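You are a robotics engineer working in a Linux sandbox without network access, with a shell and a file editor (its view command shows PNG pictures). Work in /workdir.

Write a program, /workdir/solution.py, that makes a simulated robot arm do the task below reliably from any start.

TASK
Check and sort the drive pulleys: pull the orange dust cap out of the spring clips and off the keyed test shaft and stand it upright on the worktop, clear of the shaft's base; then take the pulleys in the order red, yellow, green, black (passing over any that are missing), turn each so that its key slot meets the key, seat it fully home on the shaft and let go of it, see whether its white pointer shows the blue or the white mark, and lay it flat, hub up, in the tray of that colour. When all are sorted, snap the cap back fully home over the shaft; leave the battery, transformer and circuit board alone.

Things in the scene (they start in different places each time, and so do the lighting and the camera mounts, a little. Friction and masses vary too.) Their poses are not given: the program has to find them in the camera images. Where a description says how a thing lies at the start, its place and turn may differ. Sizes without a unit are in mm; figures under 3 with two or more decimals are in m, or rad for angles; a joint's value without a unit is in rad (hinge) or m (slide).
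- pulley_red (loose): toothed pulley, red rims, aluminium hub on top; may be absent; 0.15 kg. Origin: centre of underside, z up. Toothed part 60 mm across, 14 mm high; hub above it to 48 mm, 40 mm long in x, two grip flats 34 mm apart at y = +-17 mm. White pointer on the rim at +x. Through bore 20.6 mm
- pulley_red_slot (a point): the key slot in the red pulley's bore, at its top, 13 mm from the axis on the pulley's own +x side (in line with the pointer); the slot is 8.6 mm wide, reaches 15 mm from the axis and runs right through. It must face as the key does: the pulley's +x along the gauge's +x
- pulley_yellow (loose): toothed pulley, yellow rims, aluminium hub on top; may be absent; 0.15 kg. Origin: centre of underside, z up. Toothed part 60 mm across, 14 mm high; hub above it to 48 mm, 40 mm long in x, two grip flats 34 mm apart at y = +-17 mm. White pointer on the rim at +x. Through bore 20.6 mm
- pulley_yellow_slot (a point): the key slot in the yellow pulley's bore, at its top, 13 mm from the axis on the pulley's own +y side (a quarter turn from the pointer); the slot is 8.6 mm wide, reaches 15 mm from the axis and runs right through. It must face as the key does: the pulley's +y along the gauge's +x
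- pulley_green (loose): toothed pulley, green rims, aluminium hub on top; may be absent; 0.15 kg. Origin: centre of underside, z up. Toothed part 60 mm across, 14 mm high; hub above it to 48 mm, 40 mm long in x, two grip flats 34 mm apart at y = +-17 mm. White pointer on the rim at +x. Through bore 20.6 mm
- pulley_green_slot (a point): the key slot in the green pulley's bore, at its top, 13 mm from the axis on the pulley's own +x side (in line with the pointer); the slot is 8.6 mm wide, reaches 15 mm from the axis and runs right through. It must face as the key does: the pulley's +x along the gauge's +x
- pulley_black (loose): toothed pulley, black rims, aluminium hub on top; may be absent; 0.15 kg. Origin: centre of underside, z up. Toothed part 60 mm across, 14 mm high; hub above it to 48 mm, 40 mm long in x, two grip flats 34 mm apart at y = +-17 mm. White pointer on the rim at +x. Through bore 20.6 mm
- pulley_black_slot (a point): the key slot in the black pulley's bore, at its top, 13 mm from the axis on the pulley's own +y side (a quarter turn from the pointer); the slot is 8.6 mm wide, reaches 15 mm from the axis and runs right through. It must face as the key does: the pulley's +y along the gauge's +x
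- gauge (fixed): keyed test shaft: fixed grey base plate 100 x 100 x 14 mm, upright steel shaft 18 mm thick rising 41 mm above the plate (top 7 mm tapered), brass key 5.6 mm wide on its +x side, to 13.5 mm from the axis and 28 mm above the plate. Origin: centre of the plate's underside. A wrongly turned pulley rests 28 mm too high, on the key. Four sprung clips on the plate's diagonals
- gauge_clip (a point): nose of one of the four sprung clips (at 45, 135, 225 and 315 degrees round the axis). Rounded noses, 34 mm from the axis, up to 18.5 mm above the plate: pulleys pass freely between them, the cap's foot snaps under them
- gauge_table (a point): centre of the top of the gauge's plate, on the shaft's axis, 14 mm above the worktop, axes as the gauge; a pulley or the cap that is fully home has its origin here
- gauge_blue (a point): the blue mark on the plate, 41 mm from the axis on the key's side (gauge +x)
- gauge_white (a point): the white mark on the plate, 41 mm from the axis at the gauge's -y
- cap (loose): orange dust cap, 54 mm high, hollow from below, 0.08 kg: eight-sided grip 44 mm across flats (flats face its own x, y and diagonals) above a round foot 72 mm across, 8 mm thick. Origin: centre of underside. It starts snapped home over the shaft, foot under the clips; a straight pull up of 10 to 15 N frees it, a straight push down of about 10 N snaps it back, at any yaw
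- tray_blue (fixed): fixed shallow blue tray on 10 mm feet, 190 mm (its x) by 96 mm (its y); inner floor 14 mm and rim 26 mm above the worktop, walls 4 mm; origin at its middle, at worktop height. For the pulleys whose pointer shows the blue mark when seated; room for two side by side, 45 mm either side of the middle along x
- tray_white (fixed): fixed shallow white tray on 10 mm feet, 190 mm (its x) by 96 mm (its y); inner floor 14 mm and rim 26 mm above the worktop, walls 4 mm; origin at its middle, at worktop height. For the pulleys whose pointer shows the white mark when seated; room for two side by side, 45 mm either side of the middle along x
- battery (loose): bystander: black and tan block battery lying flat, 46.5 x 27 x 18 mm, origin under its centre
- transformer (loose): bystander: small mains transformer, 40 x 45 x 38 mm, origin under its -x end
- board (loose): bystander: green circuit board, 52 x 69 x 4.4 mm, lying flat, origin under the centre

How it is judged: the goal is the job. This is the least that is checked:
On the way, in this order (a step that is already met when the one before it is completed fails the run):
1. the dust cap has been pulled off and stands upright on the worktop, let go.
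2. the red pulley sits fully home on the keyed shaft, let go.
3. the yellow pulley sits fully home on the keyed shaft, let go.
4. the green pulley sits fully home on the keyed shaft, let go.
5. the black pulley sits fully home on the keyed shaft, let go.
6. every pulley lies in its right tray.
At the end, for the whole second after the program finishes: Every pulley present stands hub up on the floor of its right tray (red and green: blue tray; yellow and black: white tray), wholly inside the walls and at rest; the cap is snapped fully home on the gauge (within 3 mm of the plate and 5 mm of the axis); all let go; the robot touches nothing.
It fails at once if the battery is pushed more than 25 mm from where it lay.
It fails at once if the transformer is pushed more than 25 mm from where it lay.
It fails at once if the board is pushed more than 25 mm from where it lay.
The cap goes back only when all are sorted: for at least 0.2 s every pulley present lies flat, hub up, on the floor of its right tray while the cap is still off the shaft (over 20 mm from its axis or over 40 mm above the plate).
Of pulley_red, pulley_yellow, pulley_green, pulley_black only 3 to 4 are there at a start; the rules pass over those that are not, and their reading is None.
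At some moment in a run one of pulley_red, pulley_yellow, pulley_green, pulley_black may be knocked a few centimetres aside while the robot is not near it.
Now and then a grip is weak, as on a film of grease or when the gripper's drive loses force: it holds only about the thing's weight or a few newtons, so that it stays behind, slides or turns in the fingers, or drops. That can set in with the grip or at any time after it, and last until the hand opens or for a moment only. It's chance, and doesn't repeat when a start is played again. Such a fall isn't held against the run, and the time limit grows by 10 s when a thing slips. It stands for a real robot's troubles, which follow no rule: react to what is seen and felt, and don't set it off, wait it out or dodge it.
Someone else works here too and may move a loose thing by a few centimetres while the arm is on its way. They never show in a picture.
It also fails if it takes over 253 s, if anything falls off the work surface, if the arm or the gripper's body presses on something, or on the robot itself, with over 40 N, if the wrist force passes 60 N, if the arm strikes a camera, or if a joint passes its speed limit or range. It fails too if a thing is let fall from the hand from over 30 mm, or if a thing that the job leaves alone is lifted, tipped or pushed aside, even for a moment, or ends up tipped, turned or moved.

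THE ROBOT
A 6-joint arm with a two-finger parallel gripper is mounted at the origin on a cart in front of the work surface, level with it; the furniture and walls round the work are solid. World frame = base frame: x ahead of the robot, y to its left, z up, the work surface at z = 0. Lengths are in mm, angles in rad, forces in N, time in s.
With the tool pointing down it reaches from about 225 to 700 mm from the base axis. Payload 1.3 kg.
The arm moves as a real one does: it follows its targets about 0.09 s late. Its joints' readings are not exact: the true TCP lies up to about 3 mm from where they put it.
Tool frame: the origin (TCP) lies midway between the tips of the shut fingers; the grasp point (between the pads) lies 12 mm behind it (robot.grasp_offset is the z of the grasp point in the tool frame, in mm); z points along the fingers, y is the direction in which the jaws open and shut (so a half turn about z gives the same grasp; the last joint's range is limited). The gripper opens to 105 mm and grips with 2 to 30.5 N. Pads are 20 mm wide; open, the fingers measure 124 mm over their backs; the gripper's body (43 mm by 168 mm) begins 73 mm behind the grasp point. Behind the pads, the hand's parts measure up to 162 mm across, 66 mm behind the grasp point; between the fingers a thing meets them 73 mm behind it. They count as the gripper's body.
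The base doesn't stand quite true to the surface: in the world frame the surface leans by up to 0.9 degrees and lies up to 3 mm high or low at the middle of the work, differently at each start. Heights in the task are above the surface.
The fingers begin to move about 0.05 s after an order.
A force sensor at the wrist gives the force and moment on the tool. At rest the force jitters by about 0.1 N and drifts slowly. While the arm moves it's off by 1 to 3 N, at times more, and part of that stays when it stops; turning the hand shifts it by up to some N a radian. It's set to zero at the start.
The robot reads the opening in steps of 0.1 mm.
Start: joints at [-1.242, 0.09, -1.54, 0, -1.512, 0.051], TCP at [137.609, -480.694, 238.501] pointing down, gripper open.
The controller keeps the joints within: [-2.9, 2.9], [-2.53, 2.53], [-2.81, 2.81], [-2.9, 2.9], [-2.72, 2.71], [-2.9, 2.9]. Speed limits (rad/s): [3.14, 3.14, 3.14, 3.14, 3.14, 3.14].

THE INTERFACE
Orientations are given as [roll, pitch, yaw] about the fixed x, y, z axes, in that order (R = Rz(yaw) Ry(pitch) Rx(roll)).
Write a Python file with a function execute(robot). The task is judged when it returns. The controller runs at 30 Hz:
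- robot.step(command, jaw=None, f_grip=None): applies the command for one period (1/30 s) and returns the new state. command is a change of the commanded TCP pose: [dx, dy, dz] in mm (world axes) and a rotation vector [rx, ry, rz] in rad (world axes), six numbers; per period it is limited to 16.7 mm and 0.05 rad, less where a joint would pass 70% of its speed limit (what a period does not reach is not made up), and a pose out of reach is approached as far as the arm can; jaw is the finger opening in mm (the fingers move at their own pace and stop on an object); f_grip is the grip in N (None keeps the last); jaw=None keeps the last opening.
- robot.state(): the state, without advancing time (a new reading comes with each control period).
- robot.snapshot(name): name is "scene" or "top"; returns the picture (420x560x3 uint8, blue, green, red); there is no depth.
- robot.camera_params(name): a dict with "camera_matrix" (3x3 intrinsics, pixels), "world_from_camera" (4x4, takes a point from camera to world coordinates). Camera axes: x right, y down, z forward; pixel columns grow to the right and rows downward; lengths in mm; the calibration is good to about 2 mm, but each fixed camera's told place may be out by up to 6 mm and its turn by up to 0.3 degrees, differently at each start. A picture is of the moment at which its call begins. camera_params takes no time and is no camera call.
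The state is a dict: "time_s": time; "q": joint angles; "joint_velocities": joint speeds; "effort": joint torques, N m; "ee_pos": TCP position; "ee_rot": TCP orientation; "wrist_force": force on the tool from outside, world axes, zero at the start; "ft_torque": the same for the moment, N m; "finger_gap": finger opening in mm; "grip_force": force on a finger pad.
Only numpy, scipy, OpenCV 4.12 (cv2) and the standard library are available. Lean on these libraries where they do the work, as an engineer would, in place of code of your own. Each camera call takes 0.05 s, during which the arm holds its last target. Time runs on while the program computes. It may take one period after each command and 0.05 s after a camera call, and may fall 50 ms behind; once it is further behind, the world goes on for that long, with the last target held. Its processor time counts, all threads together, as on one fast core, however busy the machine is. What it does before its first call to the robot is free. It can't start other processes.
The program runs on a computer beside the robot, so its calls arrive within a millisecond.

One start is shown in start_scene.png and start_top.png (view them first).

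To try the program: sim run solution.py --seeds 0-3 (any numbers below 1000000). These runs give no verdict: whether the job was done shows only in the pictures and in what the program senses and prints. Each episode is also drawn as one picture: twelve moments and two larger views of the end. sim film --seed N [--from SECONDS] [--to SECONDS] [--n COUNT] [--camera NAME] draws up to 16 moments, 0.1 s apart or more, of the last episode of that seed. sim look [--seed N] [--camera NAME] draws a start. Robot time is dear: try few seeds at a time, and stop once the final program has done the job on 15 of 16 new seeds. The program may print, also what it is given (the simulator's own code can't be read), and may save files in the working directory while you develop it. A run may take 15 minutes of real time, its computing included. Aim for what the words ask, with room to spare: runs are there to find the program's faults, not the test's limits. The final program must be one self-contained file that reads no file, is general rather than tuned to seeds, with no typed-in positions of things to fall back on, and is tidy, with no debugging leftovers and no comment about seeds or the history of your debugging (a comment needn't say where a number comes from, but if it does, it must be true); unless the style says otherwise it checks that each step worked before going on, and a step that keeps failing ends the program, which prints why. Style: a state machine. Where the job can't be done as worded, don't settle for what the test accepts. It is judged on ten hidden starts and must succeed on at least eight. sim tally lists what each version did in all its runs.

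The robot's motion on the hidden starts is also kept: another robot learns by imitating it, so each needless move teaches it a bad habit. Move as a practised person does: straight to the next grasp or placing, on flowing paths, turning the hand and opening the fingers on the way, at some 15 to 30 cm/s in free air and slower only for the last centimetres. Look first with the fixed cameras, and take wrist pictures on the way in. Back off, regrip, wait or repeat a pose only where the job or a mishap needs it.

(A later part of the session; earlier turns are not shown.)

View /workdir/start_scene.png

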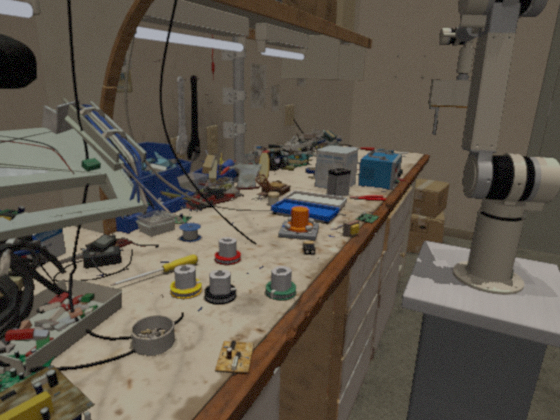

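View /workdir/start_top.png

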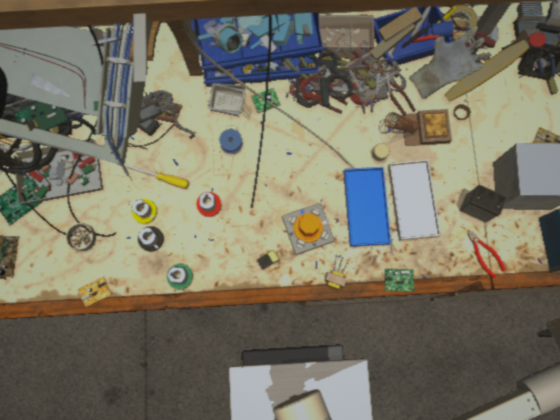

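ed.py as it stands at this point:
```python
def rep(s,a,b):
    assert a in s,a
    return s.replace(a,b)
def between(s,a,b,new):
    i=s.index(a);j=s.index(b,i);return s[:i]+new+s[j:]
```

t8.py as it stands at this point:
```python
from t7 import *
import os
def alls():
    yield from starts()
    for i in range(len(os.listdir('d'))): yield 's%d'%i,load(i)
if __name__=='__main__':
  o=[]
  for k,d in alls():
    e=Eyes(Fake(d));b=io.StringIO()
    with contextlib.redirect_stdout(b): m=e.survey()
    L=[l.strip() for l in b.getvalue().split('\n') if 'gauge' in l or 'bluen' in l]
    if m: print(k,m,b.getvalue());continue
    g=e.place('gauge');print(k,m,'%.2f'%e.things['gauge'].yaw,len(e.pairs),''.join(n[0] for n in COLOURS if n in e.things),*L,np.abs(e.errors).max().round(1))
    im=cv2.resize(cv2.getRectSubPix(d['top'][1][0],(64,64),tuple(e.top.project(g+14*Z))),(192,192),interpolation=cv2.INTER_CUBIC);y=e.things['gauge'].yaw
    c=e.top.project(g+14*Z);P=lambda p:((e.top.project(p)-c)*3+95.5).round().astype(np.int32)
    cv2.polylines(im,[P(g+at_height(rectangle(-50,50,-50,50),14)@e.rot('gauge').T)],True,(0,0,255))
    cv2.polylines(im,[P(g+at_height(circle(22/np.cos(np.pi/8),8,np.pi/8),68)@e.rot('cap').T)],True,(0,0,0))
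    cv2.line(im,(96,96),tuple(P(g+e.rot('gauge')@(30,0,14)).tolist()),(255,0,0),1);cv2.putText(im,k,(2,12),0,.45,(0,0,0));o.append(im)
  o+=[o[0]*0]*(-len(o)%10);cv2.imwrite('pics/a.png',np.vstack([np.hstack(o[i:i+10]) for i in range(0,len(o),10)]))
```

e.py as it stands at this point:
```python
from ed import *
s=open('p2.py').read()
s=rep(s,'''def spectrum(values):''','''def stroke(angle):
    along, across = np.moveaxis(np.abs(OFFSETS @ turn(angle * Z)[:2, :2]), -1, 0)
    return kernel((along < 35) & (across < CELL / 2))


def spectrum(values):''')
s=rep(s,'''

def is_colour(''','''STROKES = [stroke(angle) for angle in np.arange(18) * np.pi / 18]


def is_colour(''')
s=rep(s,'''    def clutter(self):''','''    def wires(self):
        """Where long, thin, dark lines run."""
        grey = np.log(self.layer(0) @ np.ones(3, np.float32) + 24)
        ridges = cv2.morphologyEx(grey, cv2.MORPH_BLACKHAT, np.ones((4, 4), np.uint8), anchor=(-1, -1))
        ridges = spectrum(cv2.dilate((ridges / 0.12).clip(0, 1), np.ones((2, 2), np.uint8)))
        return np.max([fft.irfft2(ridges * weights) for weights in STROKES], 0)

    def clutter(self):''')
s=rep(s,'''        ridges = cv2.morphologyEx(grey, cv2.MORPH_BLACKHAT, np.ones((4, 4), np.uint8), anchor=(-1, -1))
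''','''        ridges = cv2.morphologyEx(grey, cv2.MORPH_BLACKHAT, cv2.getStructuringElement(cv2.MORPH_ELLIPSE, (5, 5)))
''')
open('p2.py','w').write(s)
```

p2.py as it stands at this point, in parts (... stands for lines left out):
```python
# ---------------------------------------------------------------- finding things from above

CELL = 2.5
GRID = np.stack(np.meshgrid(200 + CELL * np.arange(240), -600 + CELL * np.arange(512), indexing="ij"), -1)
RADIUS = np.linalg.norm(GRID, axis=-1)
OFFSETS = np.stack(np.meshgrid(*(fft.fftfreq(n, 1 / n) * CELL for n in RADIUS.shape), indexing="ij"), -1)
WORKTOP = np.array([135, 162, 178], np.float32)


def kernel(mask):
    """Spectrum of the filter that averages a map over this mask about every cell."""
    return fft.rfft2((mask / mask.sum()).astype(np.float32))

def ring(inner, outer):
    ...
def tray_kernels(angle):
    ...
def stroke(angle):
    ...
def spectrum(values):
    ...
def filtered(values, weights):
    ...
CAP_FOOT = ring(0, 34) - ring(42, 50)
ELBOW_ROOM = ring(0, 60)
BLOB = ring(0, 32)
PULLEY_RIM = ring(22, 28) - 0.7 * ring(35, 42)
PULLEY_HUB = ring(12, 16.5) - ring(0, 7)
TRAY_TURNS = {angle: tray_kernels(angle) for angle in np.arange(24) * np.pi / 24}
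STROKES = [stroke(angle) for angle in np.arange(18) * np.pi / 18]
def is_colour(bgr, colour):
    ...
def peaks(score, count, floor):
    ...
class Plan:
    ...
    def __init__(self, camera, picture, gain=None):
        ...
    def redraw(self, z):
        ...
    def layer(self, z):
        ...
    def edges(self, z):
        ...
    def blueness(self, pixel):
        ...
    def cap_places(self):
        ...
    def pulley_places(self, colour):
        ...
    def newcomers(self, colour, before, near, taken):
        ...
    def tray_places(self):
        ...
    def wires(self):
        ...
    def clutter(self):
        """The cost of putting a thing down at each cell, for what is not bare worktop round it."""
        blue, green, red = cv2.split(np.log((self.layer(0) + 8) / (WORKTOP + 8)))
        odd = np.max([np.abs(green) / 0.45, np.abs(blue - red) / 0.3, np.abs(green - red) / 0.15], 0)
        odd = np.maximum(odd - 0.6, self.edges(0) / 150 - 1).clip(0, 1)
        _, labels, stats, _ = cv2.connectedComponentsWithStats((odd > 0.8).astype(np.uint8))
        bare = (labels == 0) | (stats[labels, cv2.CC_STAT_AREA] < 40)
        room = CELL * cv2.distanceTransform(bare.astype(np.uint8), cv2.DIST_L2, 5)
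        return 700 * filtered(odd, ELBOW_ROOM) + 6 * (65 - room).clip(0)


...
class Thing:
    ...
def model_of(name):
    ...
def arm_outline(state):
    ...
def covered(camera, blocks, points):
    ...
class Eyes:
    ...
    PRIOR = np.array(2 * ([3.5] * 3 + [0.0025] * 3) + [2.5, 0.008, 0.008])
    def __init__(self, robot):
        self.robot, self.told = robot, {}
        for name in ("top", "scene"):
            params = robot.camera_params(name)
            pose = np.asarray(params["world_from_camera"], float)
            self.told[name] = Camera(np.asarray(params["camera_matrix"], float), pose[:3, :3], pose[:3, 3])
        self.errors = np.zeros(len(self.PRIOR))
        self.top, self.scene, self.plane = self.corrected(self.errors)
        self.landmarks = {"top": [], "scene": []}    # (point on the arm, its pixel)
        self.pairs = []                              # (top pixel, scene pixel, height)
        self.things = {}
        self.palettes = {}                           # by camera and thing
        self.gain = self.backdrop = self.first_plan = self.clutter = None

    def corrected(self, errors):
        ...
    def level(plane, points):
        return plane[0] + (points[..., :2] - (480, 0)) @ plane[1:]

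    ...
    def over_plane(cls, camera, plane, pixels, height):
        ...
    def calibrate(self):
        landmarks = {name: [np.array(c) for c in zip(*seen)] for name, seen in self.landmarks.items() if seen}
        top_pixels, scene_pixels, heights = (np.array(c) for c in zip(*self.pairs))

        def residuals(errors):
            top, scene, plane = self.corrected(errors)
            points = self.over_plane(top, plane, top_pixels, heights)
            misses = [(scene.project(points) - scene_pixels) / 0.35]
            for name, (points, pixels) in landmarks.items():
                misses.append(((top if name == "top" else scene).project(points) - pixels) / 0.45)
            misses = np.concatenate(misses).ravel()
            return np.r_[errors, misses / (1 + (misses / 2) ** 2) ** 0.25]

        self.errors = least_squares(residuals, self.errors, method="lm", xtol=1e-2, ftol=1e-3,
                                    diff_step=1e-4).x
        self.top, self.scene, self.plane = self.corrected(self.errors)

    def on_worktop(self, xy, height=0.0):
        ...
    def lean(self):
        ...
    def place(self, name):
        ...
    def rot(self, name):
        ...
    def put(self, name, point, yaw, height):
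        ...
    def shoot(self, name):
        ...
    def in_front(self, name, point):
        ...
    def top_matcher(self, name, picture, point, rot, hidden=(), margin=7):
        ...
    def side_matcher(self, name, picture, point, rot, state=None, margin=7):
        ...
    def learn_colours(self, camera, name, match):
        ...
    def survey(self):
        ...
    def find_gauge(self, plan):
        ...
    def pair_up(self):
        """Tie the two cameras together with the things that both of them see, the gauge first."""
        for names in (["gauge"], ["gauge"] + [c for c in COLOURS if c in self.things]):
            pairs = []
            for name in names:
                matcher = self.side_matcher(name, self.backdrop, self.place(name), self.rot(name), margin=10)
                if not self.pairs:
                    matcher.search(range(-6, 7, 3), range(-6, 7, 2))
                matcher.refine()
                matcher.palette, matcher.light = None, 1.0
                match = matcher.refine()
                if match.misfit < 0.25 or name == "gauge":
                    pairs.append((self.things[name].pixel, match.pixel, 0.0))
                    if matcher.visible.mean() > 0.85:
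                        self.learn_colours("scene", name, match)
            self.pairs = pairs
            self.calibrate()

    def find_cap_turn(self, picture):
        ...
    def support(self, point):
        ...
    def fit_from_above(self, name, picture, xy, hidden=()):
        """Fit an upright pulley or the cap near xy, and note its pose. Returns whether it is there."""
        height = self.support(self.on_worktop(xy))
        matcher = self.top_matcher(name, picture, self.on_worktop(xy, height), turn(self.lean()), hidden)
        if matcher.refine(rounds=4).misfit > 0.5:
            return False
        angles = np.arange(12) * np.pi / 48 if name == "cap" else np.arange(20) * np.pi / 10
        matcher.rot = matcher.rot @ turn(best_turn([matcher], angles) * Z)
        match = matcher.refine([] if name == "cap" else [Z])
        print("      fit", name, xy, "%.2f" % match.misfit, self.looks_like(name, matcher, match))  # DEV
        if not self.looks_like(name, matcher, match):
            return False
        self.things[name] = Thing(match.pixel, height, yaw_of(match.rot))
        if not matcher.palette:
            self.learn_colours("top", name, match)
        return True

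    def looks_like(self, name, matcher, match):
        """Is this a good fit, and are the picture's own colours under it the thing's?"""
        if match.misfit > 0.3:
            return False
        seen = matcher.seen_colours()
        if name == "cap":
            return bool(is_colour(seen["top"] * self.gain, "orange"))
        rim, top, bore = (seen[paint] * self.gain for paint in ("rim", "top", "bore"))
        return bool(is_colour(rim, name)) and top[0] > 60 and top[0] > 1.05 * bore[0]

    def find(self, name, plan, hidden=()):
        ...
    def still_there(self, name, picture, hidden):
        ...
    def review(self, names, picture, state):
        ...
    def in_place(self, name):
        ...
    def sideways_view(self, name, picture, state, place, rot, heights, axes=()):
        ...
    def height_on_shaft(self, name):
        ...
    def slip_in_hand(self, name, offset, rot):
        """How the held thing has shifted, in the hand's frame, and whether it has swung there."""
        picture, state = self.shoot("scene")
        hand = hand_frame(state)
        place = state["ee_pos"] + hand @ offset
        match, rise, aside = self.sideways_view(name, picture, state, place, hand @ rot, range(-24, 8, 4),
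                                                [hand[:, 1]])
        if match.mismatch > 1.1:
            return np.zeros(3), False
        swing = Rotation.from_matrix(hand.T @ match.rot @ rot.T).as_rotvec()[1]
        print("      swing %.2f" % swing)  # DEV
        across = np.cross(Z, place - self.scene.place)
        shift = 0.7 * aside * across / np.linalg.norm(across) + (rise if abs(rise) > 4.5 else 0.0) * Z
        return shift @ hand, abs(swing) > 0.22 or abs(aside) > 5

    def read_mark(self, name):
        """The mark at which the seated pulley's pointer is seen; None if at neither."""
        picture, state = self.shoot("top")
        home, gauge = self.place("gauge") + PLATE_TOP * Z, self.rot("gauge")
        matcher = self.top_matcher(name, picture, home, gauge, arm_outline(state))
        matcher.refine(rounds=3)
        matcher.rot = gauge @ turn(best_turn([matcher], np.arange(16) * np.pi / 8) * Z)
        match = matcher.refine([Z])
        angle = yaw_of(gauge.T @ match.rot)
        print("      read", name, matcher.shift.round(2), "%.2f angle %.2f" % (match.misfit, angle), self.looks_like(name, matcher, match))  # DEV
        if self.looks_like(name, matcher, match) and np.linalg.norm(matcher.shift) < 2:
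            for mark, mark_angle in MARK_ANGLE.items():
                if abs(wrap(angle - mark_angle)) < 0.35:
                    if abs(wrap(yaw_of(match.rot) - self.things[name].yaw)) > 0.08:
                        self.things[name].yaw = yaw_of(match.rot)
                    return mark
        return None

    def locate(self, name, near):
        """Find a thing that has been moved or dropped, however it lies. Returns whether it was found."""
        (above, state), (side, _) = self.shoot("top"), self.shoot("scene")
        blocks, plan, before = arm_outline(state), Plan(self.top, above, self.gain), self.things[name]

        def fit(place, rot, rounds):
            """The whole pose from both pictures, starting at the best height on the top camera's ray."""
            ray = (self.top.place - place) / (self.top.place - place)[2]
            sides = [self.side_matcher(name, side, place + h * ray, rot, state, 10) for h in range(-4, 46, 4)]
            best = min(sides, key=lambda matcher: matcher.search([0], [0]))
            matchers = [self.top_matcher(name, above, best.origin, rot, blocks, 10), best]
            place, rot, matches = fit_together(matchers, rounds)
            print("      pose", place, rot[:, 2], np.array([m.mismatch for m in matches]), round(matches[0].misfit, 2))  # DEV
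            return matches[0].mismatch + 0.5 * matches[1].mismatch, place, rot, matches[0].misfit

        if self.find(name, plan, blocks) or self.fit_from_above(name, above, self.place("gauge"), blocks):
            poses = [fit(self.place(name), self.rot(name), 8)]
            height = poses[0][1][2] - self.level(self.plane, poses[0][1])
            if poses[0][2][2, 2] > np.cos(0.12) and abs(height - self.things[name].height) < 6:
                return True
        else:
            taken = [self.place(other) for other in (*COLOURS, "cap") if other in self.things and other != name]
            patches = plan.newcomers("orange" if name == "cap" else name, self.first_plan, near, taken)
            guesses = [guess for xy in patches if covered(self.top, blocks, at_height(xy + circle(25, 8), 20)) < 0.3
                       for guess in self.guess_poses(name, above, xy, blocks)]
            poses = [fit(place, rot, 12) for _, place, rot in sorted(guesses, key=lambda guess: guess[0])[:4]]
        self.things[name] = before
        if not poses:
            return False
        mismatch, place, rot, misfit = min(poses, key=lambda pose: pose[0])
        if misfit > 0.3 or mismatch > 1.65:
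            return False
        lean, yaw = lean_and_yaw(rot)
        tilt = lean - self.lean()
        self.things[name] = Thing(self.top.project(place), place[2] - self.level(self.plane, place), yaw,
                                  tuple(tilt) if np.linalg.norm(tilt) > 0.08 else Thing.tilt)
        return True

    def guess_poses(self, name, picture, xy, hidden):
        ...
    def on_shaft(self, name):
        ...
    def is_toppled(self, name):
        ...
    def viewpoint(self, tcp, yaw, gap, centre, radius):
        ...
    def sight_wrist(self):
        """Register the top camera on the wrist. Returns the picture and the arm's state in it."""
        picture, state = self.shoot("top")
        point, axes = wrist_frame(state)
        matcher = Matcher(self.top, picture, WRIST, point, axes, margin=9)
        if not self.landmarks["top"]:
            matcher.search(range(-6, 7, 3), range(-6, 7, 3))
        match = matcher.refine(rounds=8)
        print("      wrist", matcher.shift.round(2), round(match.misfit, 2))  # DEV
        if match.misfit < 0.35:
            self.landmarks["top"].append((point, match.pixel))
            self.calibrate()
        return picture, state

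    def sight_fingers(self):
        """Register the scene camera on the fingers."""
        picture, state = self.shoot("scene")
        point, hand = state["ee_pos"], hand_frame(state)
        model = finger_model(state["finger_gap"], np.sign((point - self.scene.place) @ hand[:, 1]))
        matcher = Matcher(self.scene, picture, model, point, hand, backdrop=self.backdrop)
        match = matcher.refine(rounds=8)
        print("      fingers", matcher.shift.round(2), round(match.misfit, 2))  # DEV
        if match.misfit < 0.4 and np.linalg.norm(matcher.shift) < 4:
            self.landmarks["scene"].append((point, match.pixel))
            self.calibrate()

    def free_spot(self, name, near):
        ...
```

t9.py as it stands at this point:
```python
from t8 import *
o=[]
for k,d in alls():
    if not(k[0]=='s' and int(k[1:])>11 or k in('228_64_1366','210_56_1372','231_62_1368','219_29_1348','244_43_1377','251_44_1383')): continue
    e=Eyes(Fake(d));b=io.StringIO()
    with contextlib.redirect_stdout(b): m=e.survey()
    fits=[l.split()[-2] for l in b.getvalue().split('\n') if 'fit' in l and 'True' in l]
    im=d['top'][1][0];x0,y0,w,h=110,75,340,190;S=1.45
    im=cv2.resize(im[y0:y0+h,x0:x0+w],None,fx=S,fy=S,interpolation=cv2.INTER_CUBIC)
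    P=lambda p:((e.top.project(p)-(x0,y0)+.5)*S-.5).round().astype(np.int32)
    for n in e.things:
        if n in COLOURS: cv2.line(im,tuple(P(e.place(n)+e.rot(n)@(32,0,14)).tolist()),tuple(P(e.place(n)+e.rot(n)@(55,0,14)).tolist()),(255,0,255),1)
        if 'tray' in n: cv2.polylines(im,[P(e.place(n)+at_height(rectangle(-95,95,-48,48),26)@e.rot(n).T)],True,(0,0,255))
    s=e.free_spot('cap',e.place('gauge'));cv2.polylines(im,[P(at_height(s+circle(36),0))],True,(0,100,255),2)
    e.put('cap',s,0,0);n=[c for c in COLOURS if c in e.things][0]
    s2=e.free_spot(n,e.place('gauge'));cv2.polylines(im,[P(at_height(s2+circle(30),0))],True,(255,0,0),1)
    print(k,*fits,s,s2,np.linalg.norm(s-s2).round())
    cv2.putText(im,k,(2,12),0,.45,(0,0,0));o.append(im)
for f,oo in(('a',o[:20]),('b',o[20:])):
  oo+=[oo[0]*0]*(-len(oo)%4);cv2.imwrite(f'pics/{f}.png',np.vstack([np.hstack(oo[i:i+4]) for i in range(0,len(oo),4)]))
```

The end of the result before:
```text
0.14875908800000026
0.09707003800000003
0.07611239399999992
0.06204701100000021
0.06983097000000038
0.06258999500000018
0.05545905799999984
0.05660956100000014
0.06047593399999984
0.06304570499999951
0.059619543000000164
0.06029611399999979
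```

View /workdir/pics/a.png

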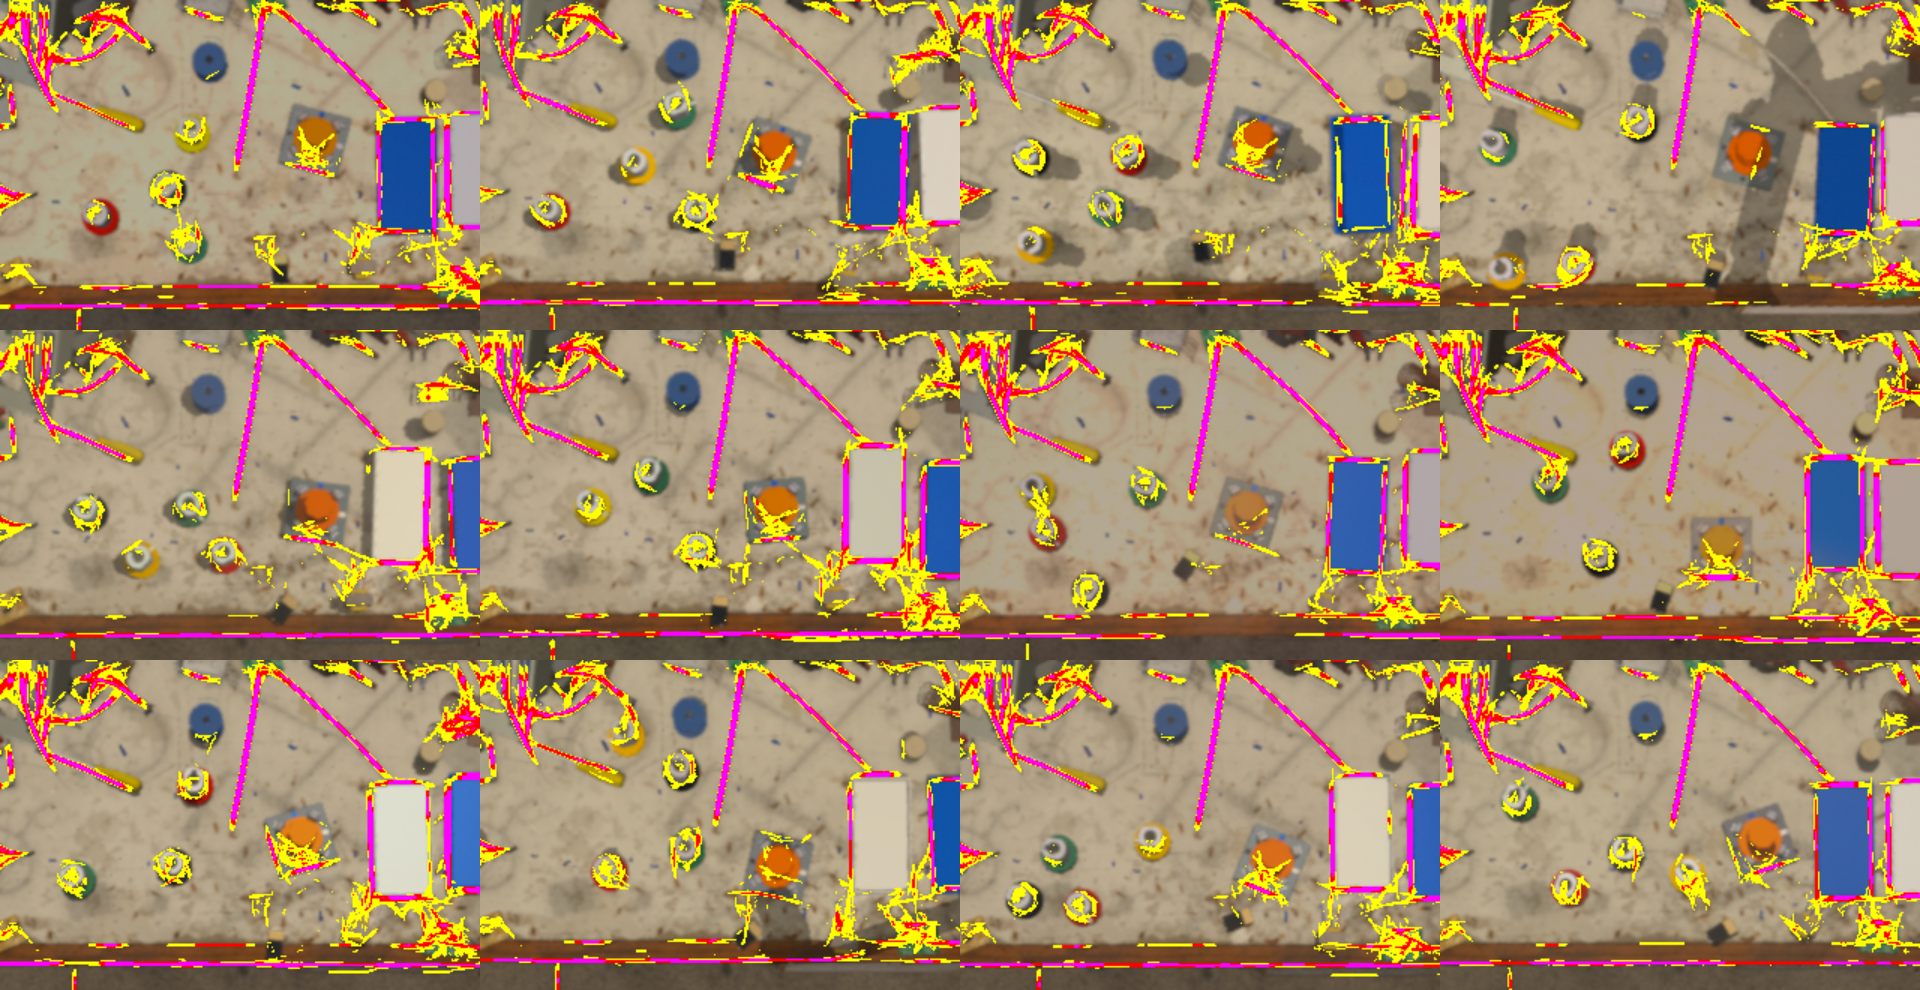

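```bash
cd /workdir; export OPENBLAS_NUM_THREADS=1; cat > e.py <<'E'
from ed import *
s=open('p2.py').read()
s=rep(s,"for weights in STROKES], 0)","for weights in STROKES], 0) > 0.88")
s=rep(s,"bare = (labels == 0) | (stats[labels, cv2.CC_STAT_AREA] < 40)","bare = ((labels == 0) | (stats[labels, cv2.CC_STAT_AREA] < 40)) & ~self.wires()")
s=rep(s,"6 * (65 - room).clip(0)","6 * (65 - room).clip(0) + 20 * (48 - room).clip(0)")
s=rep(s,'''                                  tuple(tilt) if np.linalg.norm(tilt) > 0.08 else Thing.tilt)
''','''                                  tuple(tilt) if np.linalg.norm(tilt) > 0.08 else Thing.tilt)
        if any(self.things[name].tilt) and not self.is_toppled(name):   # it leans on something
            self.clutter += 500 * (np.linalg.norm(GRID - place[:2], axis=-1) < 70)
''')
s=rep(s,'''    def looks_like(self, name, matcher, match):''','''    def looks_like(self, name, matcher, match, tolerance=0.35):''')
s=rep(s,"if match.misfit > 0.3:\n            return False\n        seen","if match.misfit > tolerance:\n            return False\n        seen")
s=rep(s,"if self.looks_like(name, matcher, match) and np.linalg.norm(matcher.shift) < 2:","if self.looks_like(name, matcher, match, 0.55) and np.linalg.norm(matcher.shift) < 2:")
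s=rep(s,"abs(rise) > 4.5","abs(rise) > 6")
s=rep(s,"# (top pixel, scene pixel, height)","# (top pixel, scene pixel) of points on the worktop")
s=rep(s,"top_pixels, scene_pixels, heights = (","top_pixels, scene_pixels = (")
s=rep(s,"top_pixels, heights)","top_pixels, 0.0)")
s=rep(s,"match.pixel, 0.0))\n                    if matcher.visible","match.pixel))\n                    if matcher.visible")
s=rep(s,"(points[..., :2] - (480, 0))","(points[..., :2] - MID_REACH)")
s=rep(s,"WORKTOP = np","MID_REACH = (480, 0)    # where the worktop's height is reckoned\nWORKTOP = np")
s=rep(s,"WORKTOP = np.array([135, 162, 178], np.float32)","WORKTOP = np.array([135, 162, 178], np.float32)    # its colour after white balance")
s=rep(s,"self.support(self.on_worktop(xy))","self.support(self.on_worktop(xy))")
s=rep(s,'''                if 300 < np.hypot(*place[:2]) < 670 and place[0] > 300 and min(sides) < place[1] < max(*sides, centre[1] + 110) \\
                        and within_range(place, yaw) and not covered(self.top, arm_blocks(place, hand, gap), disc):
''','''                over_work = place[0] > 300 and min(sides) < place[1] < max(*sides, centre[1] + 110)
                reachable = over_work and np.hypot(*place[:2]) < 670 and within_range(place, yaw)
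                if reachable and not covered(self.top, arm_blocks(place, hand, gap), disc):
''')
open('p2.py','w').write(s)
E
python3 e.py; cat > t11.py <<'E'
from t8 import *
for k,d in alls():
    e=Eyes(Fake(d));b=io.StringIO()
    with contextlib.redirect_stdout(b): m=e.survey()
    f=[l.strip() for l in b.getvalue().split('\n') if 'fit' in l and ('False' in l or float(l.split()[-2])>.17)]
    if f: print(k,''.join(n[0] for n in COLOURS if n in e.things),f)
E
python3 t11.py; sed -i 's/x0,y0,w,h=110,75,340,190;S=1.45/x0,y0,w,h=130,95,270,200;S=1.45/; s/%4/%5/; s/i+4/i+5/; s/len(oo),4/len(oo),5/' t9.py; python3 t9.py >/dev/null
```

View /workdir/pics/a.png

View /workdir/pics/b.png

```text
228_64_1366 rygb ['fit yellow [420.  127.5] 0.19 True']
231_62_1368 rgb ['fit yellow [342.5 -92.5] 0.39 False', 'fit yellow [575.  242.5] 0.31 False']
247_48_1345 ryg ['fit black [ 505. -540.] 0.32 False', 'fit black [ 205. -590.] 0.39 False']
s4 ryg ['fit black [ 502.5 -540. ] 0.30 False', 'fit black [ 205. -590.] 0.43 False']
s6 rgb ['fit yellow [555.   -7.5] 0.46 False']
s11 ygb ['fit red [ 757.5 -180. ] 0.20 False', 'fit red [772.5 -70. ] 0.23 False']
s12 ryg ['fit black [ 502.5 -505. ] 0.32 False', 'fit black [ 545. -545.] 0.22 False', 'fit black [265. 660.] 0.42 False']
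s13 ryg ['fit black [ 537.5 -535. ] 0.26 False', 'fit black [ 507.5 -472.5] 0.15 False']
s15 rygb ['fit yellow [435.  317.5] 0.18 True']
s22 ryb ['fit green [200.   27.5] 0.35 False']
s23 ryg ['fit black [ 492.5 -502.5] 0.26 False', 'fit black [ 517.5 -455. ] 0.34 False', 'fit black [ 665. -350.] 0.32 False']
s24 ryb ['fit yellow [385.  172.5] 0.24 True', 'fit green [202.5  40. ] 0.28 False']
s27 rgb ['fit yellow [ 357.5 -117.5] 0.41 False']
s29 rgb ['fit yellow [592.5 282.5] 0.39 False']
s30 rgb ['fit yellow [590.  272.5] 0.42 False']
s33 ygb ['fit red [ 757.5 -182.5] 0.20 False']
s35 rygb ['fit yellow [520. 215.] 0.19 True']
s37 ryg ['fit black [ 540. -540.] 0.27 False', 'fit black [ 497.5 -502.5] 0.30 False']
s38 rygb ['fit black [ 517.5 -545. ] 0.33 True']
s40 ryb ['fit green [200.   37.5] 0.34 False']
```

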